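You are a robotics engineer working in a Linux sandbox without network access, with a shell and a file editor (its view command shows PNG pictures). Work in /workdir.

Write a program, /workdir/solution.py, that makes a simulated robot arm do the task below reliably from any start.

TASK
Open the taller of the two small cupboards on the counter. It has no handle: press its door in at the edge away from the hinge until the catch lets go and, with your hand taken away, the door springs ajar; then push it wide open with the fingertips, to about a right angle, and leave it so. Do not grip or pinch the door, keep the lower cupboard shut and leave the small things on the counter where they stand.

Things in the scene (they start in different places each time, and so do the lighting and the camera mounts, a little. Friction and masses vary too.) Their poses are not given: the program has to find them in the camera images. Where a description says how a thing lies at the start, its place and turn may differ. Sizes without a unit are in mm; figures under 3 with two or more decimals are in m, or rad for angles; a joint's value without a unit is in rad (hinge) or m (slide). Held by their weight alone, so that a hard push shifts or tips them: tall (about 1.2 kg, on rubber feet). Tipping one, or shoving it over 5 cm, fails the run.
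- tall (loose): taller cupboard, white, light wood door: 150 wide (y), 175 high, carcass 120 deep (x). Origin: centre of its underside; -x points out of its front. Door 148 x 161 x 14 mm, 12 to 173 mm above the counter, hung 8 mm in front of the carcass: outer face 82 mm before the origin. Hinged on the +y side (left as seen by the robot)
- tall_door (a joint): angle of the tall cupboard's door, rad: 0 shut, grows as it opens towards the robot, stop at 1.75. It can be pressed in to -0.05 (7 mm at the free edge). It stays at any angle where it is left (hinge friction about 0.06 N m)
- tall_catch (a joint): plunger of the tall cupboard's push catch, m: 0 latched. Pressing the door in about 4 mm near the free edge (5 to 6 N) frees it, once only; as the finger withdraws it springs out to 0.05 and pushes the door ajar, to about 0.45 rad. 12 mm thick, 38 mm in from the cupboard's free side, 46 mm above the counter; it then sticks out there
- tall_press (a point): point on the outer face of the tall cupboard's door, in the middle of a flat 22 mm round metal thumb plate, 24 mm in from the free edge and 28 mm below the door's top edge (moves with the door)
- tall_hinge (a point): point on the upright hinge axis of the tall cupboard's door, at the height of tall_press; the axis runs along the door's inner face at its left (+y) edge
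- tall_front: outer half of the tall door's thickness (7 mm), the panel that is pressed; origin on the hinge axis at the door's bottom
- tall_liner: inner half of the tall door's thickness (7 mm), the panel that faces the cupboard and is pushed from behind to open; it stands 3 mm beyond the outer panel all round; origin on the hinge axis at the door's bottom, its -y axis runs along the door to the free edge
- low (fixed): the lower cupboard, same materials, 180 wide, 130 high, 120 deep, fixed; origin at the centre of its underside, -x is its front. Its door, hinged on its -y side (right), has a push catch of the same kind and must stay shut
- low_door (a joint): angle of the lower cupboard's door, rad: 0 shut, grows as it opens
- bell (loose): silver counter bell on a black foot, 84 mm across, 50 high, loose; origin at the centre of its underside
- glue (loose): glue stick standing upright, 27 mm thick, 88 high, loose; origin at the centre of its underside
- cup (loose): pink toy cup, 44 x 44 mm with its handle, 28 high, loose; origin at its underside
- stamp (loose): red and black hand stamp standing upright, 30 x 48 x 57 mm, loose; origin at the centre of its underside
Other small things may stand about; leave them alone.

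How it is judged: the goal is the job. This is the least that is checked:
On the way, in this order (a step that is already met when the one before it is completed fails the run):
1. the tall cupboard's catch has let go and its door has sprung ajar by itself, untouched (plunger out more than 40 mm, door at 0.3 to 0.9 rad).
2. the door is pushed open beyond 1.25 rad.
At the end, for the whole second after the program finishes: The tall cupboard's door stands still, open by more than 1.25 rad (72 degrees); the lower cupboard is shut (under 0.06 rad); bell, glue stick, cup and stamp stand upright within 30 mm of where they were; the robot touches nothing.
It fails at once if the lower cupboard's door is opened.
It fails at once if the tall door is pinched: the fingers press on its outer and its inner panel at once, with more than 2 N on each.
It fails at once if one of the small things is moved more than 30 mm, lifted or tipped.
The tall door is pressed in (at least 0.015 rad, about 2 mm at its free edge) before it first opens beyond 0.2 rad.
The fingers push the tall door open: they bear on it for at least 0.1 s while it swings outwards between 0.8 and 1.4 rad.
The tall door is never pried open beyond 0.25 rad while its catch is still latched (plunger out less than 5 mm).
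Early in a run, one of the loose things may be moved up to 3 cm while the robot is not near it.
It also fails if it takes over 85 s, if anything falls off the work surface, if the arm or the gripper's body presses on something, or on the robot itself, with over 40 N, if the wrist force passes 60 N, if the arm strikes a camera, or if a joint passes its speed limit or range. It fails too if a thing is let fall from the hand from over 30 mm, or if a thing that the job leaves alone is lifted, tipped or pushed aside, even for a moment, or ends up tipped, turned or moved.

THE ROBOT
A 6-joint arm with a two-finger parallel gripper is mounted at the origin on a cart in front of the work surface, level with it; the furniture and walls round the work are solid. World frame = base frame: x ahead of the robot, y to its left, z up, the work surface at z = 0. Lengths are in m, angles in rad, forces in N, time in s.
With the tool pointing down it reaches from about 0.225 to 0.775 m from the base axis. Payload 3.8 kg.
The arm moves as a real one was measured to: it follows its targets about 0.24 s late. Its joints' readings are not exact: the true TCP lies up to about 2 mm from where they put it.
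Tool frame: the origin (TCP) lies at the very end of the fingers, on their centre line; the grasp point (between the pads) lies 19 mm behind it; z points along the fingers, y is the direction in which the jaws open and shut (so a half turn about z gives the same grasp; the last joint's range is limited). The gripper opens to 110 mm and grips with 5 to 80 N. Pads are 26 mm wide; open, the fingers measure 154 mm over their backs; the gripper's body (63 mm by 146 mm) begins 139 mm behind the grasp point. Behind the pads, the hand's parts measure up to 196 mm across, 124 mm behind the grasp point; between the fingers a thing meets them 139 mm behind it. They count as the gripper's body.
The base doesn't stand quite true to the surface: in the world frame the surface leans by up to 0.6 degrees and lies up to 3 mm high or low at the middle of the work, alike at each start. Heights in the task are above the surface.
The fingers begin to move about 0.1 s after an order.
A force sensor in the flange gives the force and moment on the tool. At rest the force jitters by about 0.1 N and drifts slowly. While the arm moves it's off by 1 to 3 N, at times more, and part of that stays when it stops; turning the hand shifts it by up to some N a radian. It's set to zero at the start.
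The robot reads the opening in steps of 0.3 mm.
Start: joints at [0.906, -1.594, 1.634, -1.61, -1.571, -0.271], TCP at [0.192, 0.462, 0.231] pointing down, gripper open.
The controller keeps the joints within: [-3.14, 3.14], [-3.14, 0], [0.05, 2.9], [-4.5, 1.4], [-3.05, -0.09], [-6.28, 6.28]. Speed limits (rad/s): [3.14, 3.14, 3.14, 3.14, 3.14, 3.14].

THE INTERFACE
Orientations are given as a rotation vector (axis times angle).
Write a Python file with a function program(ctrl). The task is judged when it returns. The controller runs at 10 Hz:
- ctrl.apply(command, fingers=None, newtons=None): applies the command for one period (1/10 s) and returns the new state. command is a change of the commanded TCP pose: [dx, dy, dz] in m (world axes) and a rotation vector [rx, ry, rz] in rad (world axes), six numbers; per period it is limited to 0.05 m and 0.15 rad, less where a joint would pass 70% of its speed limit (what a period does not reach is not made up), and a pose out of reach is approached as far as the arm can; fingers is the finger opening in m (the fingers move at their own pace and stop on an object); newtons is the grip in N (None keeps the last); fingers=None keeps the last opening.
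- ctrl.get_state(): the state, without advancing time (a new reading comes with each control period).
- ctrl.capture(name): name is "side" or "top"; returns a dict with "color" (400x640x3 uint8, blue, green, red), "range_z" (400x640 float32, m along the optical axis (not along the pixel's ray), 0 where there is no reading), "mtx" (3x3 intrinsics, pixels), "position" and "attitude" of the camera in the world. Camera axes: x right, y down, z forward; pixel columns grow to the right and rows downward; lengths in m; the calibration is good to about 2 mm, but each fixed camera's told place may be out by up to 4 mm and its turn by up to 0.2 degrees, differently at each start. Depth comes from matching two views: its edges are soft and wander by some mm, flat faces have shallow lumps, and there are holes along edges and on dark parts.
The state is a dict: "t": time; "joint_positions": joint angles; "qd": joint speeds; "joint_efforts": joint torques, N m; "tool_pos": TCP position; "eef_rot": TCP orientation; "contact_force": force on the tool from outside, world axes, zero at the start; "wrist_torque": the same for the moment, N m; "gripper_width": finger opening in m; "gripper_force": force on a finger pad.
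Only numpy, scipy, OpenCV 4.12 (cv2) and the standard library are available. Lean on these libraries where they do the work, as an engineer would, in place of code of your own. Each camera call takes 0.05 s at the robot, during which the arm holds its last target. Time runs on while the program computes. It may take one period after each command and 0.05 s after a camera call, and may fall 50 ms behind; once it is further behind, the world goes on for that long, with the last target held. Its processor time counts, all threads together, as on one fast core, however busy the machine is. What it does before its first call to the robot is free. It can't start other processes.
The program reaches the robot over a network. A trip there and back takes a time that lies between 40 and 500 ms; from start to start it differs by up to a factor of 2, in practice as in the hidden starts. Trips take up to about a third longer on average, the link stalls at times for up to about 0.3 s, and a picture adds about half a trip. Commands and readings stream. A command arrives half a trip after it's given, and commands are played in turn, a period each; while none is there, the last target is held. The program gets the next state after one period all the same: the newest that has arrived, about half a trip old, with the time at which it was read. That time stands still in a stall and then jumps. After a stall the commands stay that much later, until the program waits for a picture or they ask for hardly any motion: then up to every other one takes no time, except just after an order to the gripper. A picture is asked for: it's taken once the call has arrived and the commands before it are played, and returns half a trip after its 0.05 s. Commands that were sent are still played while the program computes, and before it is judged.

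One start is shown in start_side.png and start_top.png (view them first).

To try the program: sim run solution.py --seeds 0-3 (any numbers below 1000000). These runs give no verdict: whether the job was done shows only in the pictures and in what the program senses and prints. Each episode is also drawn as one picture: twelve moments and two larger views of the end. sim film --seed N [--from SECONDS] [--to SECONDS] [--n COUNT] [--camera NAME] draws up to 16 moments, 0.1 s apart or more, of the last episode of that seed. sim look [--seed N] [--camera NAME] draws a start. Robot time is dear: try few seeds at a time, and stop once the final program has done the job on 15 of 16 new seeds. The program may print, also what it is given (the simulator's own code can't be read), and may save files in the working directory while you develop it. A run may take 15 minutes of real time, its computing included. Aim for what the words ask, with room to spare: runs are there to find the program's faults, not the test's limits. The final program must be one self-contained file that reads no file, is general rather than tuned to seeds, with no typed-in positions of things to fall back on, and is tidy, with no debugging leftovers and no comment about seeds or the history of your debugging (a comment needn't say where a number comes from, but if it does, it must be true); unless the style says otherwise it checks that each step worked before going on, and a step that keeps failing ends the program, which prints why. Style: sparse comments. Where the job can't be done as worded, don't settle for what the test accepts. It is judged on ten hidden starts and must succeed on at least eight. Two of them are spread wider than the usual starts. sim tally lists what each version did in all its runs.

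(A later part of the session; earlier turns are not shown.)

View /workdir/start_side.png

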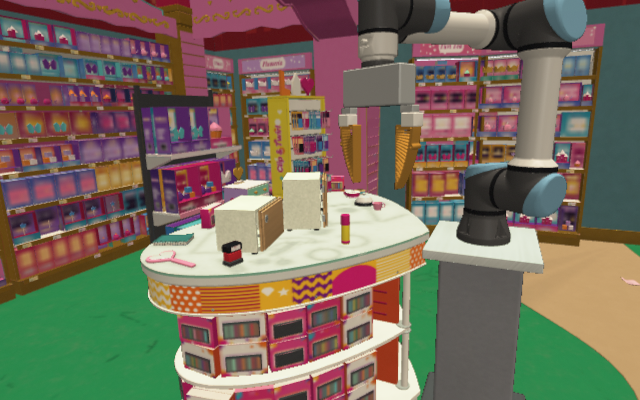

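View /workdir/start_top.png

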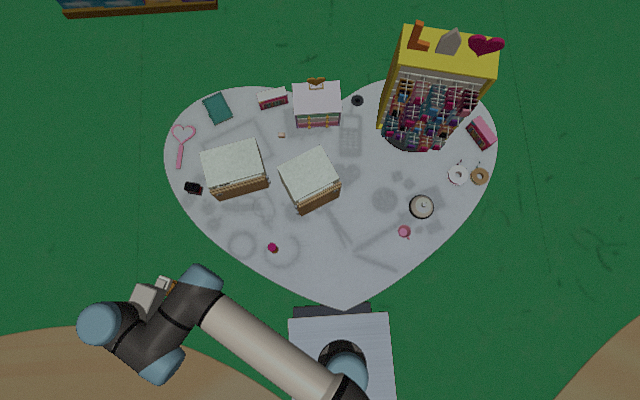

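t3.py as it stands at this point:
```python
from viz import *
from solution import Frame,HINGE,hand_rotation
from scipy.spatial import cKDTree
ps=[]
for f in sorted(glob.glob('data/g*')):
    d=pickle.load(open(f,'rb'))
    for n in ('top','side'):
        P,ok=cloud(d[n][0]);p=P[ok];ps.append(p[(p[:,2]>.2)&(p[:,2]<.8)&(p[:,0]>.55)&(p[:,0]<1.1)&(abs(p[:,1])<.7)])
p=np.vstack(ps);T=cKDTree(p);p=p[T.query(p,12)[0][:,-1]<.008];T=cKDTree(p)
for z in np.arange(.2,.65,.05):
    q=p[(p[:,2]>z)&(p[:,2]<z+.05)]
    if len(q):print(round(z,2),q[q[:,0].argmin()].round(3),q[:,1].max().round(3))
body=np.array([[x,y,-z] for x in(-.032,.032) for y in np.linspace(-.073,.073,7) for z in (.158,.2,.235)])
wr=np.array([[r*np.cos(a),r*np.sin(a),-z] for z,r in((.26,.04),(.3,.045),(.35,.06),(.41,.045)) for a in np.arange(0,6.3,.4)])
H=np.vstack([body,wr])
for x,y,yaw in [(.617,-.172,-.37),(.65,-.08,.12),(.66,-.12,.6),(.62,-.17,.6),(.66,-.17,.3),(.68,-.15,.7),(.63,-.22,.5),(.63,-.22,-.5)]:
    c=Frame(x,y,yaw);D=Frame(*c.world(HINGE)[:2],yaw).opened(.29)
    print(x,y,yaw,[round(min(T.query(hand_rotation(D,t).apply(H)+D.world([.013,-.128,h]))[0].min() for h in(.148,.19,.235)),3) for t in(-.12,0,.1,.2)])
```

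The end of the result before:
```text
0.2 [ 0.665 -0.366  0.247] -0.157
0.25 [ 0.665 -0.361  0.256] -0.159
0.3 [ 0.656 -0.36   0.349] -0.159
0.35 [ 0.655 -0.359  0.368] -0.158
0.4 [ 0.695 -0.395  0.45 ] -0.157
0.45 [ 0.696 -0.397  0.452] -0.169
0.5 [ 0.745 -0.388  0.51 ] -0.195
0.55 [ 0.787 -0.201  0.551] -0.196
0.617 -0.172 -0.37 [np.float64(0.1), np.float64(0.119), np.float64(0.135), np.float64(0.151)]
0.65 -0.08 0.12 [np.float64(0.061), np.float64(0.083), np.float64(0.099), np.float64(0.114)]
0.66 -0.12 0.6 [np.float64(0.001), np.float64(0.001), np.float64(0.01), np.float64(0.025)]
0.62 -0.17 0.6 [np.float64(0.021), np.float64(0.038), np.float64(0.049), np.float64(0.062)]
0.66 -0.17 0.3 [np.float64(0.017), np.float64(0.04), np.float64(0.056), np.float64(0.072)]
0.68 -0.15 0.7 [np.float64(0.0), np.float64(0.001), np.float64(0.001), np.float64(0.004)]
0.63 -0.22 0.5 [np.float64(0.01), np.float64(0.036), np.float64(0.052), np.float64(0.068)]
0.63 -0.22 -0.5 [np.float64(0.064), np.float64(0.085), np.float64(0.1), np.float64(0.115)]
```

```bash
cd /workdir; cat > dev.py <<'E'
"""Open the taller cupboard: press its push catch, let the door spring ajar, push it wide open."""
import itertools

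import cv2
import numpy as np
from scipy.ndimage import map_coordinates
from scipy.optimize import minimize
from scipy.spatial import ConvexHull, cKDTree
from scipy.spatial.transform import Rotation, Slerp

PERIOD = 0.1
TRIES = 3

TOP = 0.175
CARCASS = np.array([0.120, 0.150])
HINGE = np.array([-0.068, 0.074, 0.0])
# Door frame: origin under the hinge axis, -x out of the outer face, -y towards the free edge.
DOOR_CORNERS = np.array([*itertools.product((-0.014, -0.007), (-0.145, -0.003), (0.015, 0.170)),
                         *itertools.product((-0.007, 0.0), (-0.148, 0.0), (0.012, 0.173))])
THUMB_PLATE = np.array([-0.014, -0.124, 0.145])
MIN_CONTRAST = 0.03

TIP_HALF_WIDTH = 0.013
# Points on the gripper's body and the wrist, in the tool frame.
HAND = np.array([*itertools.product((-0.032, 0.032), np.linspace(-0.073, 0.073, 5), (-0.16, -0.20, -0.24)),
                 *itertools.product((-0.045, 0.0, 0.045), (-0.045, 0.0, 0.045), (-0.29, -0.35, -0.41))])
HAND_CLEARANCE = 0.06
TRAVEL_HEIGHT = 0.235
BUMP_FORCE = 12.0

PRESS_TILT = 0.40
PRESS_DEPTH = 0.0075
PROBE_GAP = 0.013
TOUCH_FORCE = 3.0
PRESS_FORCE_LIMIT = 11.0

PUSH_RADIUS = 0.126
PUSH_HEIGHT = 0.148
PUSH_TILT = 0.15
ENTRY_GAP = 0.13
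AJAR = 0.28
WIDE_OPEN = np.pi / 2
OPEN_ENOUGH = 1.42


class Failure(Exception):
    pass


class Frame:
    """An upright frame standing on the counter."""

    def __init__(self, x, y, yaw):
        self.origin = np.array([x, y, 0.0])
        self.yaw = yaw
        self.rot = Rotation.from_euler("z", yaw)

    def world(self, local):
        return self.origin + self.rot.apply(local)

    def opened(self, angle):
        return Frame(*self.origin[:2], self.yaw - angle)


class View:
    """The tall cupboard in one picture from the top camera."""

    def __init__(self, shot):
        self.mtx, self.eye = shot["mtx"], np.asarray(shot["position"])
        self.rot = Rotation.from_rotvec(shot["attitude"]).as_matrix()
        depth, colour = shot["range_z"], shot["color"]
        v, u = np.indices(depth.shape)
        rays = np.dstack([u, v, np.ones_like(u)]) @ (self.rot @ np.linalg.inv(self.mtx)).T
        self.points = self.eye + rays * depth[..., None]
        self.carcasses, top = self.find_carcass(colour)
        # The white top sets the white balance; wood is then red > green > blue.
        blue, green, red = cv2.split(np.float32(colour / np.median(colour[top], axis=0)))
        wood = np.clip(np.minimum(red - green, green - blue), -0.02, 0.10)
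        self.coarse, self.fine = (cv2.GaussianBlur(wood, (0, 0), blur) for blur in (1.8, 0.7))

    def find_carcass(self, colour):
        """The four frames that fit a white top of the right height and size, and that top's pixels."""
        _, saturation, value = cv2.split(cv2.cvtColor(colour, cv2.COLOR_BGR2HSV))
        level = (np.abs(self.points[..., 2] - TOP) < 0.018) & (saturation < 65) & (value > 60)
        level = cv2.morphologyEx(np.uint8(level), cv2.MORPH_OPEN, np.ones((3, 3), np.uint8))
        _, labels, stats, _ = cv2.connectedComponentsWithStats(level, connectivity=4)
        found = []
        for label in np.flatnonzero(stats[1:, cv2.CC_STAT_AREA] > 600) + 1:
            centre, size, turn = cv2.minAreaRect(np.float32(self.points[labels == label][:, :2]))
            found.append((np.abs(np.sort(size) - CARCASS).max(), centre, np.radians(turn), label))
        if not found or min(found)[0] > 0.035:
            raise Failure("the tall cupboard is not to be seen")
        _, centre, turn, label = min(found)
        self.mis = min(found)[0]  #DBG
        return [Frame(*centre, turn + k * np.pi / 2) for k in range(4)], labels == label

    def project(self, points):
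        pixels = (points - self.eye) @ self.rot @ self.mtx.T
        return pixels[:, :2] / pixels[:, 2:]

    def contrast(self, door, wood, reach):
        """How much more wood-coloured it is just inside the door's outline than just outside."""
        hull = ConvexHull(self.project(door.world(DOOR_CORNERS)))
        ends = hull.points[hull.simplices]
        sides = ends[:, 1] - ends[:, 0]
        samples = ends[:, 0] + np.linspace(0.02, 0.98, 25)[:, None, None] * sides
        inside, outside = (map_coordinates(wood, (samples + shift * hull.equations[:, :2]).T[::-1], order=1)
                           for shift in (-reach, reach))
        return np.average((inside - outside).mean(axis=1), weights=np.linalg.norm(sides, axis=1))

    def fit_door(self, guesses):
        """Refine the best of the guessed door frames."""
        guess = max(guesses, key=lambda door: self.contrast(door, self.coarse, 2.5))
        scale = np.array([0.003, 0.003, 0.03])
        pose = np.array([*guess.origin[:2], guess.yaw]) / scale
        for wood, reach in ((self.coarse, 2.0), (self.fine, 1.0)):
            simplex = pose + np.vstack([np.zeros(3), np.eye(3)])
            fit = minimize(lambda p: -self.contrast(Frame(*p * scale), wood, reach), pose,
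                           method="Nelder-Mead", options={"initial_simplex": simplex, "xatol": 0.05})
            pose = fit.x
        self.dbg = -fit.fun  #DBG
        if -fit.fun < MIN_CONTRAST:
            raise Failure("the tall cupboard's door is not to be seen")
        return Frame(*pose * scale)

    def shut_door(self):
        return self.fit_door([Frame(*carcass.world(HINGE)[:2], carcass.yaw) for carcass in self.carcasses])

    def swung_door(self, shut):
        """The door's frame and its opening angle, given its frame when shut."""
        carcass = Frame(*self.carcasses[0].origin[:2], shut.yaw)
        hinge = Frame(*carcass.world(HINGE)[:2], shut.yaw)
        door = self.fit_door([hinge.opened(angle) for angle in np.arange(0.0, 1.8, 0.04)])
        print('  door shift', ((door.origin - shut.origin)[:2]*1e3).round(1), 'angle %.3f contrast %.3f mis %.3f' % (shut.yaw - door.yaw, self.dbg, self.mis))  #DBG
        return door, shut.yaw - door.yaw

    def tall_things(self):
        heights = self.points[..., 2]
        return cKDTree(self.points[(heights > TOP + 0.03) & (heights < 0.8)], balanced_tree=False)


class Arm:
    """Keeps track of the commanded pose and moves it smoothly, with the fingers shut."""

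    def __init__(self, ctrl):
        self.ctrl = ctrl
        start = ctrl.get_state()
        self.pos = self.home = np.array(start["tool_pos"])
        self.rot = Rotation.from_rotvec(start["eef_rot"])
        self.state = ctrl.apply(np.zeros(6), fingers=0.0, newtons=10.0)

    def step(self, pos, rot):
        self.state = self.ctrl.apply(np.r_[pos - self.pos, (rot * self.rot.inv()).as_rotvec()])
        self.pos, self.rot = pos, rot
        LOG.append((self.pos, self.state, PH[0]))  #DBG

    def force(self):
        return np.array(self.state["contact_force"])

    def hold(self, seconds):
        for _ in range(round(seconds / PERIOD)):
            self.step(self.pos, self.rot)

    def rest(self):
        """Hold the target until the arm has reached it and stands still."""
        self.hold(0.2)
        for _ in range(25):
            self.hold(PERIOD)
            off = np.linalg.norm(self.state["tool_pos"] - self.pos)
            if off < 0.001 and np.abs(self.state["qd"]).max() < 0.01:
                return
        print('  rest timeout', off)  #DBG
        if off > 0.005:
            raise Failure(f"the arm stays {off * 1000:.0f} mm short of its target")

    def follow(self, path, seconds):
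        """Follow path(s), s from 0 to 1; on a bump, go back along it and give up."""
        count = int(np.ceil(seconds / PERIOD))
        poses = [path(s) for s in (1 - np.cos(np.linspace(0, np.pi, count + 1))) / 2]
        unloaded = self.force()
        for k in range(1, count + 1):
            self.step(*poses[k])
            if np.linalg.norm(self.force() - unloaded) > BUMP_FORCE:
                for pose in poses[k - 1::-1][:12]:
                    self.step(*pose)
                raise Failure("the hand met something in its way")

    def move(self, pos, rot, speed=0.22):
        start, turn = self.pos, Slerp([0, 1], Rotation.concatenate([self.rot, rot]))
        distance, angle = np.linalg.norm(pos - start), (rot * self.rot.inv()).magnitude()
        self.follow(lambda s: (start + s * (pos - start), turn(s)), 0.3 + max(distance / speed, angle / 0.7))

    def park(self, rot):
        """Rise above the cupboards and go out of the camera's way."""
        PH[0] = 'park'  #DBG
        self.move(np.r_[self.pos[:2], TRAVEL_HEIGHT], self.rot, speed=0.15)
        self.move(self.home, rot)

    def look(self, read):
        """Returns read(view) for a fresh picture, taking another if one cannot be read."""
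        for tries_left in reversed(range(TRIES)):
            self.rest()
            try:
                shot = self.ctrl.capture("top"); SHOTS.append(shot); return read(View(shot))  #DBG
                return read(View(self.ctrl.capture("top")))
            except Failure:
                print('  unreadable picture')  #DBG
                if not tries_left:
                    raise


def hand_rotation(door, tilt=0.0, lean=0.0):
    """Fingers down, side by side along the door; the tips lead inwards by tilt, to the free edge by lean."""
    return door.rot * Rotation.from_euler("yxy", [np.pi, -lean, -tilt])


def press_pose(door, gap, rise, tilt=PRESS_TILT):
    """The fingertips' leading edge stands gap before the thumb plate's middle and rise above it."""
    edge = TIP_HALF_WIDTH * np.array([np.cos(PRESS_TILT), 0.0, np.sin(PRESS_TILT)])
    return door.world(THUMB_PLATE - edge + [-gap, 0.0, rise]), hand_rotation(door, tilt)


def push_pose(door, tilt, lean, height=PUSH_HEIGHT):
    """The fingertips lie against the door's inner face."""
    return door.world([TIP_HALF_WIDTH, -PUSH_RADIUS, height]), hand_rotation(door, tilt, lean)


def hover(arm, shut):
    """Bring the hand above and before the door; returns the door's frame once that stays put."""
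    PH[0] = 'hover'  #DBG
    for _ in range(2 * TRIES):
        arm.move(*press_pose(shut, 0.055, TRAVEL_HEIGHT - THUMB_PLATE[2]))
        first = arm.look(View.shut_door)
        arm.hold(0.6)
        shut = arm.look(View.shut_door)
        print('shut t=%.1f' % arm.state['t'], shut.origin.round(4), round((shut.yaw+np.pi)%(2*np.pi)-np.pi, 3))  #DBG
        if np.linalg.norm(shut.world(THUMB_PLATE) - first.world(THUMB_PLATE)) < 0.002:
            return shut
    raise Failure("the tall cupboard does not stand still")


def press(arm, shut, depth):
    """Feel for the door, press it in by depth, and take the hand away."""
    PH[0] = 'down'  #DBG
    arm.move(*press_pose(shut, 0.025, 0.02), speed=0.15)
    arm.move(*press_pose(shut, PROBE_GAP, 0.003), speed=0.06)
    arm.rest()
    SIDE.append(arm.ctrl.capture('side'))  #DBG
    PH[0] = 'press'  #DBG
    inward = shut.rot.apply([1.0, 0.0, 0.0])
    start, unloaded = arm.pos, arm.force()
    touch = None
    while True:
        load = (unloaded - arm.force()) @ inward
        if load < TOUCH_FORCE / 2:
            touch = None
        elif load > TOUCH_FORCE and touch is None:
            touch = arm.state["tool_pos"]
        if touch is None:
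            if (arm.pos - start) @ inward > PROBE_GAP + 0.018:
                arm.move(start, arm.rot)
                raise Failure("the fingers did not find the door")
            arm.step(arm.pos + 0.0004 * inward, arm.rot)
        elif (arm.pos - touch) @ inward < depth and load < PRESS_FORCE_LIMIT:
            # Bearing down as well keeps the cupboard on its feet.
            arm.step(arm.pos + 0.0003 * (inward - [0.0, 0.0, 1.0]), arm.rot)
        else:
            break
    arm.hold(0.5)
    SIDE.append(arm.ctrl.capture('side'))  #DBG
    print('  touch %.1f' % ((touch-start)@inward*1e3), 'loads', ' '.join('%.1f' % ((unloaded-s['contact_force'])@inward) for _, s, _ in LOG[-32::2]))  #DBG
    PH[0] = 'back'  #DBG
    arm.move(*press_pose(shut, 0.085, 0.015, PRESS_TILT / 2), speed=0.3)
    arm.hold(0.5)


def entry_attitude(door, obstacles):
    """The most upright tilt and lean that keep the hand clear of tall things."""
    def clearance(attitude):
        poses = [push_pose(door, *attitude, height) for height in (PUSH_HEIGHT, TRAVEL_HEIGHT)]
        hand = np.vstack([pos + rot.apply(HAND) for pos, rot in poses])
        # The fifth nearest point, so that stray depth readings do not count.
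        return min(obstacles.query(hand, k=[5], distance_upper_bound=HAND_CLEARANCE)[0].min(), HAND_CLEARANCE)

    best = max([(0.0, 0.0), (0.0, 0.2), (0.1, 0.3), (0.15, 0.45), (0.2, 0.6)], key=clearance)
    print('  attitude', best, round(clearance(best), 3))  #DBG
    if clearance(best) < 0.01:
        raise Failure("there is no room for the hand behind the door")
    return best


def push(arm, door, angle, obstacles):
    """Lower the fingertips behind the door and sweep them round its hinge."""
    entry = door.opened(-ENTRY_GAP)
    sweep = WIDE_OPEN - angle + ENTRY_GAP
    tilt, lean = entry_attitude(entry, obstacles)

    def arc(s):
        return push_pose(entry.opened(s * sweep), tilt - (tilt + PUSH_TILT) * min(1.0, 2 * s), lean * (1 - s))

    PH[0] = 'over'  #DBG
    arm.move(*push_pose(entry, tilt, lean, TRAVEL_HEIGHT))
    arm.rest()
    PH[0] = 'enter'  #DBG
    arm.move(*arc(0.0), speed=0.06)
    PH[0] = 'push'  #DBG
    arm.follow(arc, 0.5 + sweep / 0.35)
    arm.move(*push_pose(entry.opened(sweep - ENTRY_GAP), -PUSH_TILT, 0.0), speed=0.05)


def inspect(arm, shut):
    """From the parked pose: the door's frame, its opening angle and the tall things around."""
    arm.park(hand_rotation(shut.opened(WIDE_OPEN / 2)))
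    return arm.look(lambda view: (*view.swung_door(shut), view.tall_things()))


def open_cupboard(arm):
    shut = arm.look(View.shut_door)
    print('first', shut.origin.round(4))  #DBG
    for attempt in range(TRIES):
        try:
            shut = hover(arm, shut)
            press(arm, shut, PRESS_DEPTH + 0.002 * attempt)
        except Failure as failure:
            print(f"Pressing: {failure}.")
        door, angle, obstacles = inspect(arm, shut)
        if angle > AJAR:
            break
    else:
        raise Failure("the door does not spring ajar")

    for _ in range(TRIES):
        try:
            push(arm, door, angle, obstacles)
        except Failure as failure:
            print(f"Pushing: {failure}.")
        door, angle, obstacles = inspect(arm, shut)
        if angle > OPEN_ENOUGH:
            return angle
    raise Failure(f"the door opens no further than {np.degrees(angle):.0f} degrees")


LOG, SHOTS, SIDE, PH = [], [], [], ['']  #DBG
def program(ctrl):
    try:
        angle = open_cupboard(Arm(ctrl))
        print(f"The door stands open at {np.degrees(angle):.0f} degrees.")
    except Failure as failure:
        print(f"Stopped: {failure}.")
    import pickle, os; fn = 'data/r%03d_%d.pkl' % (len(os.listdir('data')), os.getpid()); pickle.dump((LOG, SHOTS, SIDE), open(fn, 'wb'))  #DBG
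    print(fn, {p: round(float(max(np.linalg.norm(s['contact_force']) for _, s, q in LOG if q == p)), 1) for p in dict.fromkeys(l[2] for l in LOG)})  #DBG
E
rm data/r*; grep -v '#DBG' dev.py > solution.py
cat > t3.py <<'E'
from dev import *
import pickle,glob,time
d=pickle.load(open(sorted(glob.glob('data/g*'))[0],'rb'))
t=time.process_time();T=View(d['top'][0]).tall_things();print(time.process_time()-t)
print(hand_rotation(Frame(0,0,0),.2,.3).apply([0,0,1]))
for x,y,yaw in [(.617,-.172,-.37),(.65,-.08,.12),(.66,-.12,.6),(.62,-.17,.6),(.66,-.17,.3),(.68,-.15,.7),(.63,-.22,.5),(.63,-.22,-.5),(.55,.36,-.6)]:
    c=Frame(x,y,yaw);D=Frame(*c.world(HINGE)[:2],yaw).opened(.29)
    t=time.process_time();entry_attitude(D,T);print(x,y,yaw,time.process_time()-t)
E
python3 t3.py; sim run dev.py --seeds 4-7
```

```text
0.03313549400000004
[ 0.18979606 -0.29552021 -0.93629336]
  attitude (0.0, 0.0) 0.06
0.617 -0.172 -0.37 0.002067741999999928
  attitude (0.0, 0.0) 0.06
0.65 -0.08 0.12 0.0012451010000000817
  attitude (0.15, 0.45) 0.06
0.66 -0.12 0.6 0.0016399209999999886
  attitude (0.1, 0.3) 0.06
0.62 -0.17 0.6 0.002736662000000001
  attitude (0.1, 0.3) 0.06
0.66 -0.17 0.3 0.002156242000000086
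  attitude (0.2, 0.6) 0.06
0.68 -0.15 0.7 0.002102631000000077
  attitude (0.1, 0.3) 0.06
0.63 -0.22 0.5 0.003407673000000111
  attitude (0.0, 0.0) 0.06
0.63 -0.22 -0.5 0.002223612000000097
  attitude (0.0, 0.0) 0.06
0.55 0.36 -0.6 0.001520731000000053
seed 4: ran (34.68 s)
  peaks (forces smoothed over 0.04 s; joint_speed as a share of its limit): {'wrist_N': 8.92, 'joint_speed': 0.37}
  printed:
    first [0.5477 0.4146 0.    ]
    shut t=4.7 [0.5651 0.4055 0.    ] -0.071
      touch 19.0 loads 0.4 0.1 1.2 2.2 4.2 6.2 6.6 6.4 6.6 6.1 5.7 5.3 5.2 5.1 5.9 6.7
      door shift [0. 0.] angle 0.422 contrast 0.081 mis 0.003
      attitude (0.0, 0.0) 0.06
      door shift [-1.5  0.5] angle 1.557 contrast 0.075 mis 0.003
    The door stands open at 89 degrees.
    data/r008_1340.pkl {'': 0.3, 'hover': 6.1, 'down': 6.1, 'press': 8.7, 'back': 8.9, 'park': 9.8, 'over': 8.1, 'enter': 7.3, 'push': 9.2}
seed 5: ran (39.53 s)
  peaks (forces smoothed over 0.04 s; joint_speed as a share of its limit): {'wrist_N': 6.6, 'joint_speed': 0.4}
  printed:
    first [5.95e-01 1.00e-04 0.00e+00]
    shut t=6.1 [0.5693 0.013  0.    ] 0.118
      touch 14.4 loads 1.3 1.1 1.5 2.5 3.8 4.9 6.8 6.6 6.5 7.0 6.4 6.4 6.3 6.6 5.8 6.6
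      door shift [ 0.7 -0.9] angle 0.428 contrast 0.074 mis 0.002
      attitude (0.0, 0.0) 0.06
      door shift [ 0.2 -2.4] angle 1.572 contrast 0.072 mis 0.004
    The door stands open at 90 degrees.
    data/r009_1344.pkl {'': 0.3, 'hover': 3.2, 'down': 3.3, 'press': 7.6, 'back': 6.9, 'park': 9.5, 'over': 6.6, 'enter': 5.4, 'push': 9.2}
seed 6: ran (67.91 s)
  peaks (forces smoothed over 0.04 s; joint_speed as a share of its limit): {'wrist_N': 6.26, 'joint_speed': 0.39}
  printed:
    first [0.5202 0.2575 0.    ]
    shut t=5.3 [0.5437 0.2545 0.    ] 0.237
      touch 16.8 loads -0.6 -0.3 0.1 1.1 2.8 4.6 3.7 4.5 4.4 4.2 4.7 4.9 4.7 4.1 4.2 4.1
      door shift [ 3.3 -0.1] angle -0.033 contrast 0.062 mis 0.007
    shut t=26.8 [0.5468 0.2543 0.    ] 0.271
      touch 16.0 loads 1.3 3.4 6.0 5.5 5.8 5.4 5.7 5.5 5.8 5.8 5.4 4.9 4.9 5.2 5.3 5.7
      door shift [ 3.9 -0.8] angle -0.041 contrast 0.063 mis 0.002
    shut t=48.7 [0.5506 0.2535 0.    ] 0.313
      touch 15.7 loads 4.9 4.8 5.0 4.7 4.9 4.7 4.8 4.8 4.8 5.6 5.6 4.9 5.1 4.7 4.9 3.7
      door shift [ 4.7 -0.5] angle -0.051 contrast 0.061 mis 0.007
    Stopped: the door does not spring ajar.
    data/r011_1345.pkl {'': 0.2, 'hover': 8.0, 'down': 5.8, 'press': 8.2, 'back': 8.0, 'park': 8.4}
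seed 7: ran (37.74 s)
  peaks (forces smoothed over 0.04 s; joint_speed as a share of its limit): {'wrist_N': 8.19, 'joint_speed': 0.37}
  printed:
    first [0.6194 0.0084 0.    ]
    shut t=5.5 [6.058e-01 5.000e-04 0.000e+00] -0.631
      touch 15.7 loads -0.2 -0.6 -0.1 2.3 4.1 5.5 6.0 5.5 5.6 5.4 5.2 4.7 5.0 5.3 5.4 5.3
      door shift [-0.1 -0.3] angle 0.426 contrast 0.077 mis 0.010
      attitude (0.0, 0.0) 0.06
      door shift [0.3 1. ] angle 1.536 contrast 0.082 mis 0.009
    The door stands open at 88 degrees.
    data/r010_1343.pkl {'': 0.4, 'hover': 5.5, 'down': 5.5, 'press': 10.0, 'back': 10.3, 'park': 7.8, 'over': 6.5, 'enter': 5.8, 'push': 7.9}
seed 4 drawn, picture: /workdir/pics/film_15_4.png
seed 5 drawn, picture: /workdir/pics/film_15_5.png
seed 6 drawn, picture: /workdir/pics/film_15_6.png
seed 7 drawn, picture: /workdir/pics/film_15_7.png
4 run
```

```bash
cd /workdir; cat > t4.py <<'E'
from dev import *
import pickle,glob,sys
rows=[]
for f in sys.argv[1:]:
    L,S,SD=pickle.load(open(f,'rb'))
    v=View(S[2]);D=v.shut_door()
    i=[k for k,l in enumerate(L) if l[2]=='press']; i0=i[0]; i=[k for n,k in enumerate(i) if k-i0==n]
    f0=L[i0-1][1]['contact_force'];p0=L[i0-1][1]['tool_pos'];t0=L[i0-1][1]['wrist_torque']
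    print(f)
    for k in list(range(i[-1]-32,i[-1]+1,2))+list(range(i[-1]+1,i[-1]+13)):
        s=L[k][1];print('  ',L[k][2],(D.rot.inv().apply(s['tool_pos']-p0)*1e3).round(1),D.rot.inv().apply(s['contact_force']-f0).round(1),D.rot.inv().apply(s['wrist_torque']-t0).round(2))
    c=SD[0];v.mtx,v.eye,v.rot=c['mtx'],c['position'],Rotation.from_rotvec(c['attitude']).as_matrix()
    u,w=v.project(D.world(np.array([[.03,-.07,.11]])))[0].astype(int)
    a,b=[x['color'][w-50:w+45,u-55:u+55] for x in SD[:2]]
    df=np.clip(128+(b.astype(int)-a)*2,0,255).astype('u1')
    rows.append(np.vstack([cv2.resize(x,None,fx=4.4,fy=4.4,interpolation=cv2.INTER_CUBIC) for x in (b,df)]))
cv2.imwrite('pics/rock.png',np.hstack(rows))
E
python3 t4.py data/r0{08,09,10,11}*
```

View /workdir/pics/rock.png

```text
data/r008_1340.pkl
   press [16.1  0.  -0.2] [-0.6  0.6 -0.2] [0.03 0.01 0.02]
   press [16.9  0.  -0.2] [-0.3  0.6 -0.6] [0.02 0.03 0.02]
   press [17.7 -0.  -0.2] [-0.4  1.  -0.1] [0.02 0.09 0.02]
   press [18.4  0.1 -0.2] [-1.5  0.9 -0.4] [ 0.02  0.41 -0.  ]
   press [19.1  0.  -0.3] [-3.6  0.5  0.8] [-0.08  0.79 -0.04]
   press [19.8  0.1 -0.4] [-5.3 -0.2  1.2] [-0.17  1.18 -0.07]
   press [20.5  0.1 -0.5] [-6.7 -0.4  2.4] [-0.29  1.45 -0.12]
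   press [21.1  0.1 -0.9] [-6.8 -0.1  3.5] [-0.29  1.39 -0.12]
   press [21.8  0.1 -1.4] [-6.7 -0.3  3.1] [-0.25  1.41 -0.11]
   press [22.4  0.1 -2. ] [-6.3 -0.2  3.1] [-0.22  1.35 -0.09]
   press [23.   0.1 -2.6] [-6.   0.2  3. ] [-0.19  1.3  -0.07]
   press [23.6  0.1 -3.2] [-5.6 -0.1  3.2] [-0.15  1.23 -0.08]
   press [24.2  0.1 -3.8] [-5.5  0.3  2.6] [-0.11  1.16 -0.03]
   press [24.9  0.1 -4.3] [-4.9  0.5  2.6] [-0.11  1.05 -0.06]
   press [25.4  0.2 -5. ] [-5.6 -0.1  3. ] [-0.16  1.22 -0.07]
   press [26.   0.1 -5.5] [-6.1 -0.5  3.4] [-0.18  1.29 -0.08]
   press [26.2  0.2 -5.8] [-7.5 -1.3  4.2] [-0.25  1.61 -0.12]
   back [26.3  0.2 -5.9] [-7.7 -1.2  4.4] [-0.28  1.67 -0.12]
   back [26.3  0.2 -5.8] [-7.5 -1.1  4.4] [-0.28  1.67 -0.13]
   back [25.9  0.2 -5.8] [-5.7 -0.6  3. ] [-0.12  1.19 -0.06]
   back [23.4  0.2 -5.5] [-2.8 -0.2  1.1] [0.16 0.8  0.08]
   back [16.1  0.2 -4.5] [-2.7  1.5 -2.6] [0.28 0.72 0.13]
   back [ 3.6  0.3 -2.4] [-2.4  0.5 -0.8] [0.21 0.26 0.07]
   back [-12.9   0.4   0.9] [-1.1  0.5 -0.5] [ 0.08 -0.09  0.02]
   back [-31.    0.4   4.3] [-0.3 -0.7 -0.4] [-0.   -0.25 -0.02]
   back [-47.3   0.4   7.3] [ 0.1 -0.1 -0.3] [ 0.   -0.3  -0.03]
   back [-59.    0.4   9.6] [-0.9  0.1  1.3] [ 0.04 -0.39 -0.01]
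   back [-65.7   0.2  10.8] [ 0.1  0.2 -0.2] [ 0.05 -0.42 -0.01]
   back [-69.    0.1  11.4] [0.3 0.1 0.6] [ 0.04 -0.46 -0.03]
data/r009_1344.pkl
   press [11.6 -0.  -0.3] [-0.8 -0.1 -0.2] [-0.01  0.05  0.  ]
   press [12.4 -0.  -0.3] [-0.9 -0.3 -0.7] [ 0.01  0.06 -0.04]
   press [13.2 -0.  -0.3] [-1.3 -0.6 -0.2] [-0.01  0.07 -0.05]
   press [13.9 -0.  -0.3] [-2.5 -0.1 -0. ] [ 0.    0.29 -0.04]
   press [14.6 -0.  -0.4] [-3.3 -0.2  0.2] [-0.    0.62 -0.03]
   press [15.3 -0.1 -0.4] [-4.6 -0.5  0.4] [-0.02  0.99 -0.05]
   press [16.  -0.1 -0.6] [-6.  -1.   1.1] [-0.01  1.36 -0.07]
   press [16.7 -0.2 -0.8] [-6.3 -1.1  1.9] [-0.14  1.34 -0.11]
   press [17.3 -0.2 -1.4] [-6.2 -1.1  2.3] [-0.09  1.41 -0.08]
   press [17.9 -0.3 -1.9] [-6.6 -1.1  2.9] [-0.13  1.37 -0.08]
   press [18.5 -0.2 -2.6] [-6.2 -0.7  2.9] [-0.14  1.36 -0.07]
   press [19.1 -0.3 -3.1] [-6.4 -0.8  2.3] [-0.12  1.36 -0.1 ]
   press [19.8 -0.3 -3.7] [-6.1 -0.6  2.4] [-0.12  1.3  -0.08]
   press [20.4 -0.2 -4.4] [-6.2 -0.8  3. ] [-0.15  1.19 -0.12]
   press [21.  -0.2 -4.9] [-6.2 -0.4  3.2] [-0.17  1.12 -0.12]
   press [21.6 -0.2 -5.5] [-7.5 -0.2  3.4] [-0.14  1.32 -0.1 ]
   press [21.9 -0.2 -5.9] [-6.8 -0.3  2.9] [-0.11  1.29 -0.08]
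   back [22.1 -0.2 -5.9] [-6.9 -0.4  3. ] [-0.1   1.3  -0.09]
   back [22.1 -0.2 -6. ] [-6.7 -0.2  2.9] [-0.12  1.29 -0.09]
   back [22.  -0.2 -6. ] [-6.5 -0.6  2.7] [-0.13  1.24 -0.1 ]
   back [21.  -0.3 -5.8] [-4.4 -0.3  0.8] [-0.16  0.95 -0.09]
   back [16.5 -0.1 -5.3] [-2.3 -0.9 -0.7] [0.06 0.84 0.03]
   back [ 6.9 -0.1 -3.7] [-0.3 -0.1 -1.9] [0.22 0.53 0.12]
   back [-7.2 -0.3 -0.9] [-0.2  0.7 -1.1] [0.17 0.07 0.09]
   back [-24.2  -0.6   2.4] [-1. -0. -0.] [ 0.04 -0.15  0.05]
   back [-41.1  -0.6   5.7] [ 0.4 -0.4  0. ] [-0.01 -0.26  0.03]
   back [-54.7  -0.6   8.4] [-0.4 -0.6  0.4] [-0.01 -0.32  0.05]
   back [-63.3  -0.4  10.1] [ 0.6 -0.2  0.5] [ 0.01 -0.39  0.08]
   back [-67.8  -0.2  11. ] [ 0.6 -0.5 -0.3] [-0.01 -0.44  0.01]
data/r010_1343.pkl
   press [12.9 -0.  -0.2] [ 1.3 -0.5 -1.1] [-0.01 -0.03  0.03]
   press [13.7  0.  -0.2] [ 0.9 -0.4 -1.3] [-0.01 -0.03  0.02]
   press [14.5  0.  -0.2] [ 0.5 -0.7 -1.1] [-0.02  0.17  0.01]
   press [15.2  0.  -0.3] [-1.3 -0.8 -0.5] [-0.07  0.51 -0.01]
   press [15.9  0.  -0.4] [-3.3 -1.2 -0.2] [-0.15  0.89 -0.04]
   press [16.6  0.  -0.4] [-4.8 -0.6  1.1] [-0.21  1.25 -0.08]
   press [17.4  0.  -0.5] [-6.  -0.8  2. ] [-0.31  1.43 -0.13]
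   press [18.   0.  -0.9] [-5.6 -1.   2.7] [-0.3   1.37 -0.12]
   press [18.6  0.  -1.4] [-5.7 -1.3  2.6] [-0.25  1.32 -0.09]
   press [19.2  0.1 -2. ] [-5.2 -1.1  2.9] [-0.21  1.3  -0.06]
   press [19.9  0.1 -2.6] [-5.3 -1.2  2.5] [-0.19  1.23 -0.05]
   press [20.5  0.1 -3.2] [-5.  -0.8  2.1] [-0.15  1.15 -0.04]
   press [21.1  0.1 -3.8] [-4.6 -1.5  2. ] [-0.17  1.1  -0.04]
   press [21.7  0.1 -4.4] [-4.2 -1.6  1.6] [-0.17  0.98 -0.04]
   press [22.2  0.1 -5. ] [-5.4 -1.8  2.1] [-0.18  1.2  -0.04]
   press [22.8  0.1 -5.6] [-6.5 -2.1  2.6] [-0.21  1.54 -0.06]
   press [23.1  0.1 -5.9] [-5.6 -2.4  2.5] [-0.32  1.44 -0.11]
   back [23.2  0.1 -5.9] [-6.4 -2.6  2.9] [-0.37  1.52 -0.12]
   back [23.2  0.1 -5.9] [-6.3 -2.6  2.9] [-0.35  1.52 -0.13]
   back [22.9  0.1 -5.9] [-4.5 -2.1  1.4] [-0.26  1.13 -0.08]
   back [20.8  0.1 -5.7] [-1.9 -0.7 -0.2] [0.02 0.81 0.04]
   back [14.2  0.1 -4.7] [-1.5  0.4 -2.5] [0.25 0.75 0.12]
   back [ 1.3  0.2 -2.3] [-0.1  0.9 -1.3] [0.21 0.29 0.1 ]
   back [-13.3   0.3   0.5] [-1.9  0.4 -0.3] [ 0.13 -0.05  0.06]
   back [-30.8   0.4   4. ] [-0.5 -0.4 -0.2] [ 0.06 -0.21  0.06]
   back [-46.8   0.4   7.1] [ 1.1 -0.8 -2.3] [-0.02 -0.31  0.04]
   back [-59.3   0.3   9.6] [ 0.7 -1.  -1.1] [-0.02 -0.39  0.06]
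   back [-65.8   0.2  10.8] [ 1.5 -0.6 -1.2] [-0.   -0.44  0.07]
   back [-69.    0.1  11.4] [ 0.4 -0.2 -0.8] [-0.   -0.46  0.05]
data/r011_1345.pkl
   press [13.2  0.  -0.2] [-0.2 -0.4 -0. ] [-0.02 -0.    0.01]
   press [14.   0.  -0.3] [ 0.3 -1.  -0.1] [-0.   -0.   -0.01]
   press [14.8 -0.  -0.3] [-0.1 -0.8 -0.9] [-0.04  0.1  -0.02]
   press [15.6 -0.  -0.3] [-0.3 -0.5 -1. ] [-0.04  0.4  -0.01]
   press [16.2 -0.  -0.4] [-2.1 -0.8 -0.6] [-0.09  0.75 -0.04]
   press [17.  -0.  -0.5] [-3.5 -1.   0. ] [-0.13  1.14 -0.06]
   press [17.8 -0.1 -0.4] [-4.1 -1.8  0.5] [-0.26  1.24 -0.13]
   press [18.6 -0.2 -0.4] [-4.1 -2.   0.8] [-0.39  1.22 -0.18]
   press [19.3 -0.2 -0.6] [-4.4 -1.9  0.9] [-0.38  1.22 -0.18]
   press [20.  -0.2 -1.1] [-4.6 -1.6  1.5] [-0.34  1.23 -0.14]
   press [20.5 -0.1 -1.7] [-4.5 -0.5  1.8] [-0.29  1.2  -0.11]
   press [21.1 -0.2 -2.3] [-4.7 -1.   2.3] [-0.26  1.21 -0.11]
   press [21.8 -0.2 -2.9] [-4.8 -1.   2.6] [-0.25  1.2  -0.12]
   press [22.4 -0.2 -3.5] [-4.6 -1.3  2.5] [-0.28  1.21 -0.13]
   press [22.9 -0.1 -4.1] [-4.1 -1.1  2.7] [-0.26  1.18 -0.13]
   press [23.6 -0.2 -4.7] [-4.  -1.   2.3] [-0.26  1.18 -0.15]
   press [24.  -0.2 -5.2] [-4.4 -0.8  2.7] [-0.25  1.19 -0.13]
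   back [24.3 -0.1 -5.4] [-4.2 -0.5  2.8] [-0.24  1.23 -0.12]
   back [24.3 -0.2 -5.4] [-4.3 -0.5  2.5] [-0.23  1.23 -0.12]
   back [24.3 -0.1 -5.4] [-4.2 -0.7  2.8] [-0.26  1.22 -0.13]
   back [24.1 -0.2 -5.4] [-3.2 -0.5  2.2] [-0.25  1.08 -0.09]
   back [22.5 -0.2 -5.2] [ 1.5 -1.4 -0.4] [-0.14  0.16 -0.08]
   back [16.9 -0.  -4.3] [ 2.1 -1.2 -1.7] [-0.04 -0.11 -0.03]
   back [ 5.8 -0.1 -2.3] [2.6 0.6 0.2] [-0.02 -0.17 -0.01]
   back [-9.7 -0.3  0.5] [ 1.3 -0.7  0. ] [-0.04 -0.2   0.  ]
   back [-27.4  -0.3   3.7] [ 0.5 -0.8 -1.3] [-0.05 -0.25 -0.01]
   back [-27.4  -0.3   3.7] [ 0.5 -0.8 -1.3] [-0.05 -0.25 -0.01]
   back [-56.8  -0.2   9.2] [ 0.4  0.2 -1.4] [-0.08 -0.29  0.01]
   back [-64.5  -0.2  10.6] [ 1.1  0.6 -2. ] [-0.07 -0.38 -0.01]
```

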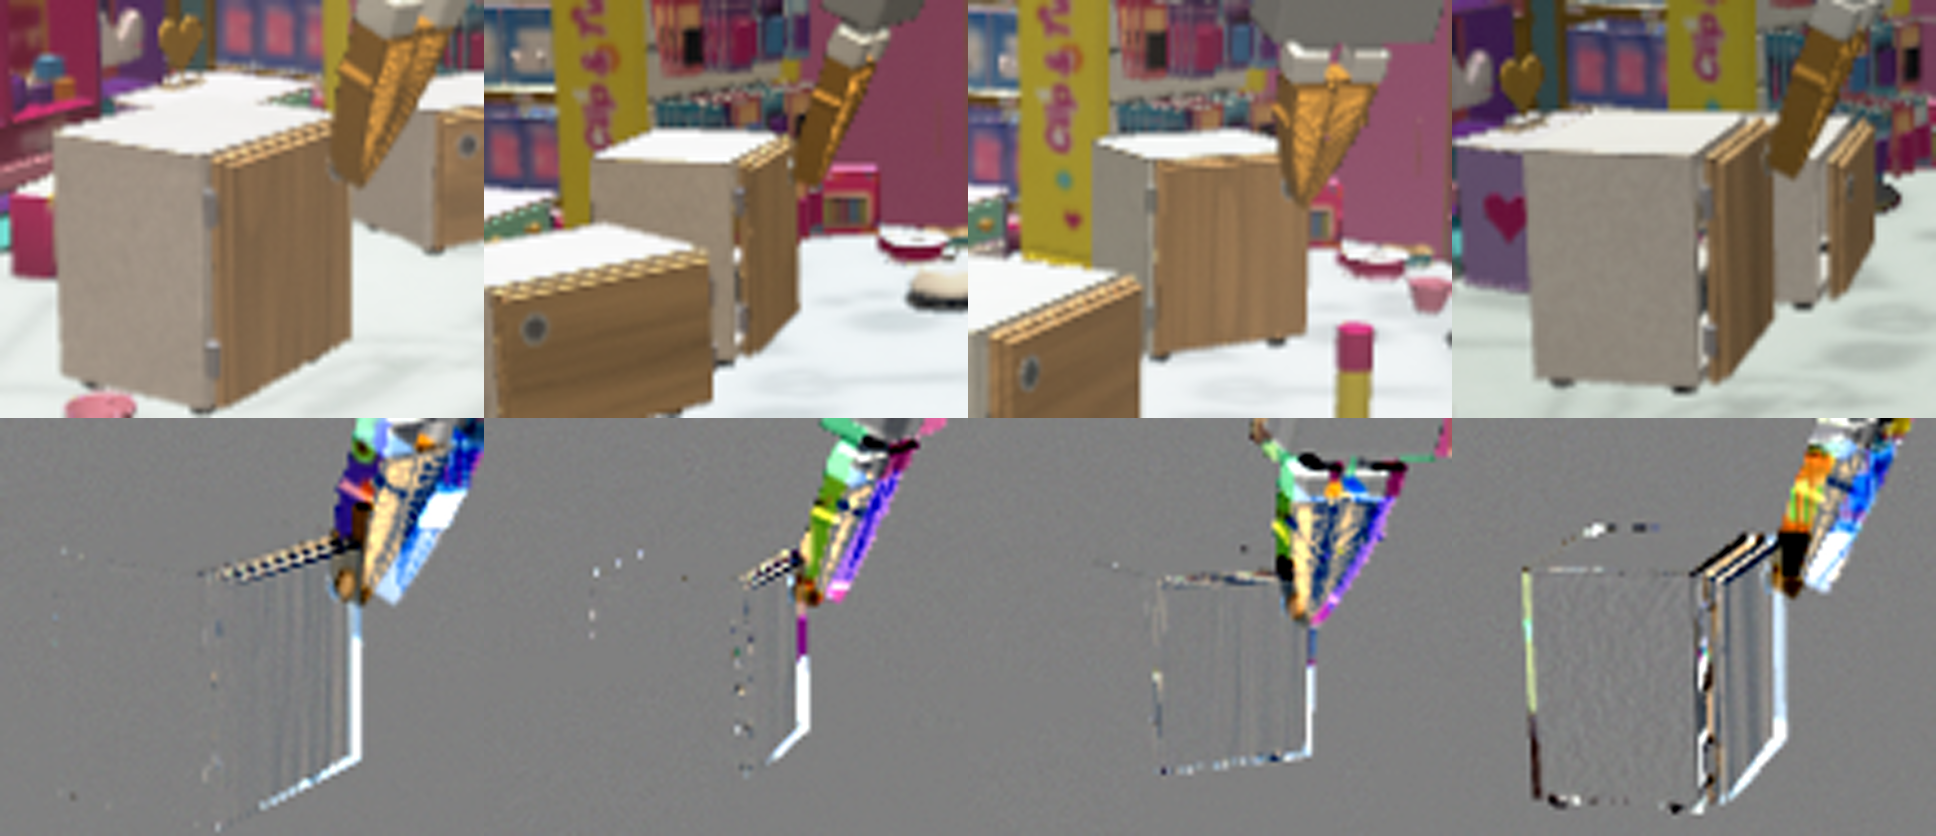

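```bash
cd /workdir; python3 - <<'E'
s=open('dev.py').read()
a=s.index("def press(arm");b=s.index("def entry_attitude")
s=s[:a]+'''def feel(arm, shut):
    """Creep up to the thumb plate; returns the tool's position at the first touch."""
    PH[0] = 'down'  #DBG
    arm.move(*press_pose(shut, 0.025, 0.02), speed=0.15)
    arm.move(*press_pose(shut, PROBE_GAP, 0.003), speed=0.06)
    arm.rest()
    PH[0] = 'feel'  #DBG
    inward, along = shut.rot.apply(np.eye(3)[:2])
    start, unloaded = arm.pos, np.array(arm.state["wrist_torque"])
    while (arm.pos - start) @ inward < PROBE_GAP + PROBE_REACH:
        arm.step(arm.pos + PROBE_SPEED * PERIOD * inward, arm.rot)
        # In motion the moment is far steadier than the force.
        if (arm.state["wrist_torque"] - unloaded) @ along > TOUCH_MOMENT:
            print('  touch %.1f' % ((arm.state["tool_pos"]-start)@inward*1e3))  #DBG
            return start + (arm.state["tool_pos"] - start) @ inward * inward
    arm.move(start, arm.rot)
    raise Failure("the fingers did not find the door")


def press(arm, shut, depth):
    """Press the door in by depth and take the hand away.

    Pressed slowly, the cupboard can skid before the catch gives. So the stroke is brisk, for
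    the cupboard's inertia to help, and slants down and towards the hinge, for the fingertips'
    friction to hold the cupboard on its feet and keep it from turning.
    """
    touch = feel(arm, shut)
    stroke = shut.rot.apply(PRESS_DIRECTION)
    arm.step(touch - 0.004 * stroke, arm.rot)
    arm.move(touch - RUN_UP * stroke, arm.rot)
    arm.rest()
    SIDE.append(arm.ctrl.capture('side'))  #DBG
    PH[0] = 'press'  #DBG
    for travel in np.linspace(-RUN_UP, depth, 3)[1:]:
        arm.step(touch + travel * stroke, arm.rot)
    arm.hold(0.5)
    SIDE.append(arm.ctrl.capture('side')); arm.hold(.2)  #DBG
    print('  stroke', ' '.join('%.1f:%.2f' % (shut.rot.inv().apply(s['tool_pos']-touch)[0]*1e3, shut.rot.inv().apply(s['wrist_torque']-LOG[-10][1]['wrist_torque'])[1]) for _, s, _ in LOG[-8:]))  #DBG
    PH[0] = 'back'  #DBG
    arm.move(*press_pose(shut, 0.085, 0.015, PRESS_TILT / 2), speed=0.3)
    arm.hold(0.5)


'''+s[b:]
a=s.index("PRESS_TILT = ");b=s.index("PUSH_RADIUS = ")
s=s[:a]+'''PROBE_GAP = 0.013
PROBE_REACH = 0.018
PROBE_SPEED = 0.004
TOUCH_MOMENT = 0.35
PRESS_TILT = 0.40
PRESS_DIRECTION = np.array([1.0, 0.3, -0.7])
PRESS_DEPTH = 0.008
RUN_UP = 0.018

'''+s[b:]
s=s.replace("PRESS_DEPTH + 0.002 * attempt","PRESS_DEPTH + 0.003 * attempt")
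open('dev.py','w').write(s)
E
sim run dev.py --seeds 5-6
```

```text
seed 5: ran (66.13 s, 0.07 s of it while the program computed)
  peaks (forces smoothed over 0.04 s; joint_speed as a share of its limit): {'wrist_N': 6.7, 'joint_speed': 0.41}
  printed:
    first [5.95e-01 1.00e-04 0.00e+00]
    shut t=6.1 [0.5693 0.013  0.    ] 0.118
      touch 14.1
      stroke -18.0:-0.00 -17.9:0.06 -15.1:0.10 -7.8:-0.01 -0.6:-0.02 3.5:1.29 7.7:1.37 7.7:1.37
      door shift [ 2.4 -0.3] angle -0.022 contrast 0.072 mis 0.005
    shut t=27.2 [0.5715 0.0126 0.    ] 0.141
      touch 14.1
      stroke -18.0:0.02 -17.9:0.07 -14.7:0.13 -6.7:-0.00 1.4:1.31 6.1:1.15 10.6:1.32 10.7:1.32
      door shift [ 4.6 -0.2] angle -0.026 contrast 0.071 mis 0.002
    shut t=48.6 [0.5761 0.0125 0.    ] 0.168
      touch 14.0
      stroke -18.0:-0.01 -17.9:0.08 -14.4:0.17 -5.5:0.02 3.2:1.54 8.6:1.22 13.6:1.36 13.6:1.39
      door shift [5.7 0.4] angle -0.036 contrast 0.071 mis 0.006
    Stopped: the door does not spring ajar.
    data/r012_1454.pkl {'': 0.3, 'hover': 6.6, 'down': 3.3, 'feel': 4.7, 'press': 7.6, 'back': 7.7, 'park': 7.2}
seed 6: ran (65.13 s)
  peaks (forces smoothed over 0.04 s; joint_speed as a share of its limit): {'wrist_N': 6.07, 'joint_speed': 0.39}
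  printed:
    first [0.5202 0.2575 0.    ]
    shut t=5.3 [0.5437 0.2545 0.    ] 0.237
      touch 15.7
      stroke -18.0:-0.00 -18.0:-0.00 -17.7:0.08 -13.6:0.07 -5.7:-0.04 0.8:1.01 7.7:1.20 7.7:1.22
      door shift [2.9 0.7] angle -0.024 contrast 0.062 mis 0.005
    shut t=26.5 [0.5465 0.2552 0.    ] 0.262
      touch 15.3
      stroke -18.0:-0.03 -18.0:-0.02 -17.7:0.06 -13.1:0.04 -4.3:-0.12 2.8:1.36 10.7:1.18 10.7:1.19
      door shift [4.8 0.6] angle -0.030 contrast 0.062 mis 0.009
    shut t=47.5 [0.5513 0.2559 0.    ] 0.292
      touch 15.3
      stroke -18.0:-0.02 -18.0:-0.00 -17.6:0.07 -12.6:0.08 -2.9:-0.05 4.9:1.14 13.7:1.24 13.7:1.24
      door shift [6.1 1.5] angle -0.039 contrast 0.061 mis 0.008
    Stopped: the door does not spring ajar.
    data/r013_1455.pkl {'': 0.2, 'hover': 8.1, 'down': 5.4, 'feel': 6.4, 'press': 7.8, 'back': 7.7, 'park': 8.2}
seed 5 drawn, picture: /workdir/pics/film_17_5.png
seed 6 drawn, picture: /workdir/pics/film_17_6.png
2 run
```

```bash
cd /workdir; cat > m.py <<'E'
import numpy as np, pickle, glob
feet=np.array([[a,b] for a in(-.047,.047) for b in(-.062,.062)])
W=11.8
th=np.linspace(0,2*np.pi,180);w=np.linspace(-1.55,1.55,121)
TH,Wg=[x.ravel() for x in np.meshgrid(th,w)]
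V=np.c_[np.cos(TH)*np.cos(Wg),np.sin(TH)*np.cos(Wg),np.sin(Wg)/.07]
sp=np.hypot(V[:,:1]-V[:,2:]*feet[:,1],V[:,1:2]+V[:,2:]*feet[:,0])
def need(r,z,fy,fz):
    Fx=(6.3*.124+0)/(r-.014*fy); F=Fx*np.array([1,fy,-fz]);p=np.array([-.082,.074-r,z])
    M=np.cross(p,F)+np.cross([-.01,0,.09],[0,0,-W]);N=W-F[2]
    n=N/4+M[1]*feet[:,0]/(feet[:,0]**2).sum()-M[0]*feet[:,1]/(feet[:,1]**2).sum()
    mn=n.min()
    if mn<0:
        s=np.sign(feet[:,0]*feet[:,1]);n=n-mn*s*s[n.argmin()]
    return round(((V@[F[0],F[1],M[2]])/(sp@np.maximum(n,0))).max(),3),round(n.min(),1)
print('now',need(.124,.145,.17,.5))
for mu in(.53,1.):
 for r in(.11,.124,.14):
  for z in(.145,.11,.06):
    print(mu,r,z,[tuple(map(float,need(r,z,mu*np.sin(a),mu*np.cos(a)))) for a in(0,.3,.6,.9)])
L=pickle.load(open(sorted(glob.glob('data/r*'))[0],'rb'))[0]
print([(round(s['t'],2),round(s['gripper_width'],3)) for _,s,_ in L[:14]])
E
python3 m.py
```

```text
now (np.float64(0.556), np.float64(0.8))
0.53 0.11 0.145 [(0.601, 0.1), (0.563, 0.4), (0.585, 0.0), (0.631, -1.0)]
0.53 0.11 0.11 [(0.53, 1.5), (0.511, 1.8), (0.53, 1.0), (0.574, 0.0)]
0.53 0.11 0.06 [(0.511, 3.3), (0.504, 3.5), (0.525, 3.4), (0.571, 2.5)]
0.53 0.124 0.145 [(0.589, 0.3), (0.556, 0.8), (0.554, 0.0), (0.661, -0.1)]
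0.53 0.124 0.11 [(0.527, 1.5), (0.501, 1.8), (0.511, 1.4), (0.545, 0.4)]
0.53 0.124 0.06 [(0.503, 3.0), (0.492, 3.3), (0.504, 3.4), (0.536, 2.7)]
0.53 0.14 0.145 [(0.579, 0.5), (0.551, 0.9), (0.549, 0.5), (0.612, 0.0)]
0.53 0.14 0.11 [(0.526, 1.6), (0.498, 1.9), (0.502, 1.8), (0.531, 0.9)]
0.53 0.14 0.06 [(0.5, 2.8), (0.489, 3.0), (0.497, 3.2), (0.521, 3.0)]
1.0 0.11 0.145 [(0.414, 1.9), (0.416, 2.5), (0.486, 0.4), (0.625, 0.0)]
1.0 0.11 0.11 [(0.409, 3.3), (0.415, 4.0), (0.486, 2.4), (0.621, 0.3)]
1.0 0.11 0.06 [(0.412, 2.2), (0.416, 2.9), (0.486, 3.5), (0.613, 3.1)]
1.0 0.124 0.145 [(0.411, 1.8), (0.401, 2.7), (0.449, 1.1), (0.548, 0.0)]
1.0 0.124 0.11 [(0.403, 2.9), (0.399, 3.6), (0.448, 2.9), (0.547, 0.9)]
1.0 0.124 0.06 [(0.409, 1.9), (0.404, 2.5), (0.448, 3.2), (0.547, 3.3)]
1.0 0.14 0.145 [(0.412, 1.6), (0.394, 2.4), (0.428, 1.7), (0.5, 0.0)]
1.0 0.14 0.11 [(0.402, 2.7), (0.393, 3.3), (0.426, 3.3), (0.498, 1.5)]
1.0 0.14 0.06 [(0.413, 1.6), (0.407, 2.1), (0.427, 2.8), (0.497, 3.4)]
[(0.12, 0.11), (0.22, 0.106), (0.32, 0.072), (0.72, 0.001), (0.82, 0.001), (0.93, 0.001), (1.02, 0.001), (1.12, 0.001), (1.23, 0.001), (1.32, 0.001), (1.43, 0.001), (1.52, 0.001), (1.62, 0.001), (1.73, 0.001)]
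```

```bash
cd /workdir; sed '/^LOG, SHOTS/,$d' dev.py > exp.py; cat >> exp.py <<'E'
LOG, SHOTS, SIDE, PH = [], [], [], ['']
def program(ctrl):
    arm=Arm(ctrl); shut=hover(arm,arm.look(View.shut_door))
    inward,along,up=shut.rot.apply(np.eye(3))
    def closed(gap,rise): return press_pose(shut,gap,rise)
    def pad(gap,rise):
        rot=hand_rotation(shut,.6)*Rotation.from_euler('z',-np.pi/2)
        return shut.world(THUMB_PLATE+[-gap,0,rise]+.055*np.array([np.cos(.6),0,np.sin(.6)])),rot
    for name,f,rise,w in(('plate',closed,.003,0),('wood',closed,-.035,0),('pad plate',pad,.003,.11)):
        if w:
            arm.move(*closed(.04,.06)); arm.move(*f(.04,.06)); ctrl.apply(np.zeros(6),fingers=w,newtons=60); arm.hold(.6)
        arm.move(*f(.025,rise));arm.move(*f(.01,rise));arm.rest()
        f0,t0,st=arm.force(),arm.state['wrist_torque'].copy(),arm.pos
        for k in range(70):
            arm.step(arm.pos+.0003*inward,arm.rot)
            if (arm.state['wrist_torque']-t0)@along>.3:break
        t=st+(arm.state['tool_pos']-st)@inward*inward
        print(name,'touch',(t-st)@inward,arm.state['gripper_width'])
        arm.step(t+.0009*inward,arm.rot);arm.hold(.6)
        if w: SIDE.append(ctrl.capture('side'))
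        for sg in(-1,1):
            R=[]
            for k in range(24):
                arm.step(arm.pos+sg*.0003*up,arm.rot);R.append(np.r_[shut.rot.inv().apply(arm.force()-f0),shut.rot.inv().apply(arm.state['wrist_torque']-t0)])
            R=np.array(R);print('  ',sg,R[10:17].mean(0).round(2),R[17:].mean(0).round(2))
        arm.move(*f(.025,rise))
    cv2.imwrite('pics/pad.png',cv2.resize(SIDE[0]['color'][60:280,180:400],None,fx=4,fy=4))
E
sim run exp.py --seeds 6
```

View /workdir/pics/pad.png

```text
seed 6: ran (49.67 s)
  peaks (forces smoothed over 0.04 s; joint_speed as a share of its limit): {'wrist_N': 4.34, 'joint_speed': 0.29}
  printed:
    shut t=5.3 [0.5437 0.2545 0.    ] 0.237
    plate touch 0.012378283052869232 0.000612
       -1 [-2.84 -0.62  1.39 -0.01  0.58 -0.01] [-2.44 -0.69  1.74  0.01  0.57 -0.01]
       1 [-1.63 -0.83 -1.46 -0.03  0.74 -0.03] [-1.8  -0.26 -2.09 -0.03  0.75  0.  ]
    wood touch 0.012319796462661438 0.000612
       -1 [-2.25 -0.76  1.75 -0.01  0.57 -0.04] [-2.49 -0.6   1.6  -0.01  0.58 -0.04]
       1 [-1.62 -1.   -1.76 -0.04  0.76 -0.05] [-1.69 -0.6  -1.55 -0.02  0.75 -0.04]
    pad plate touch 0.012075206357075962 0.10985400000000001
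       -1 [-3.45 -0.2   2.31  0.    0.68  0.01] [-3.31 -0.43  2.86  0.02  0.68  0.  ]
       1 [-2.26 -0.35 -1.09 -0.01  0.82  0.  ] [-2.23 -0.69 -2.08 -0.04  0.82  0.01]
seed 6 drawn, picture: /workdir/pics/film_18_6.png
1 run
```

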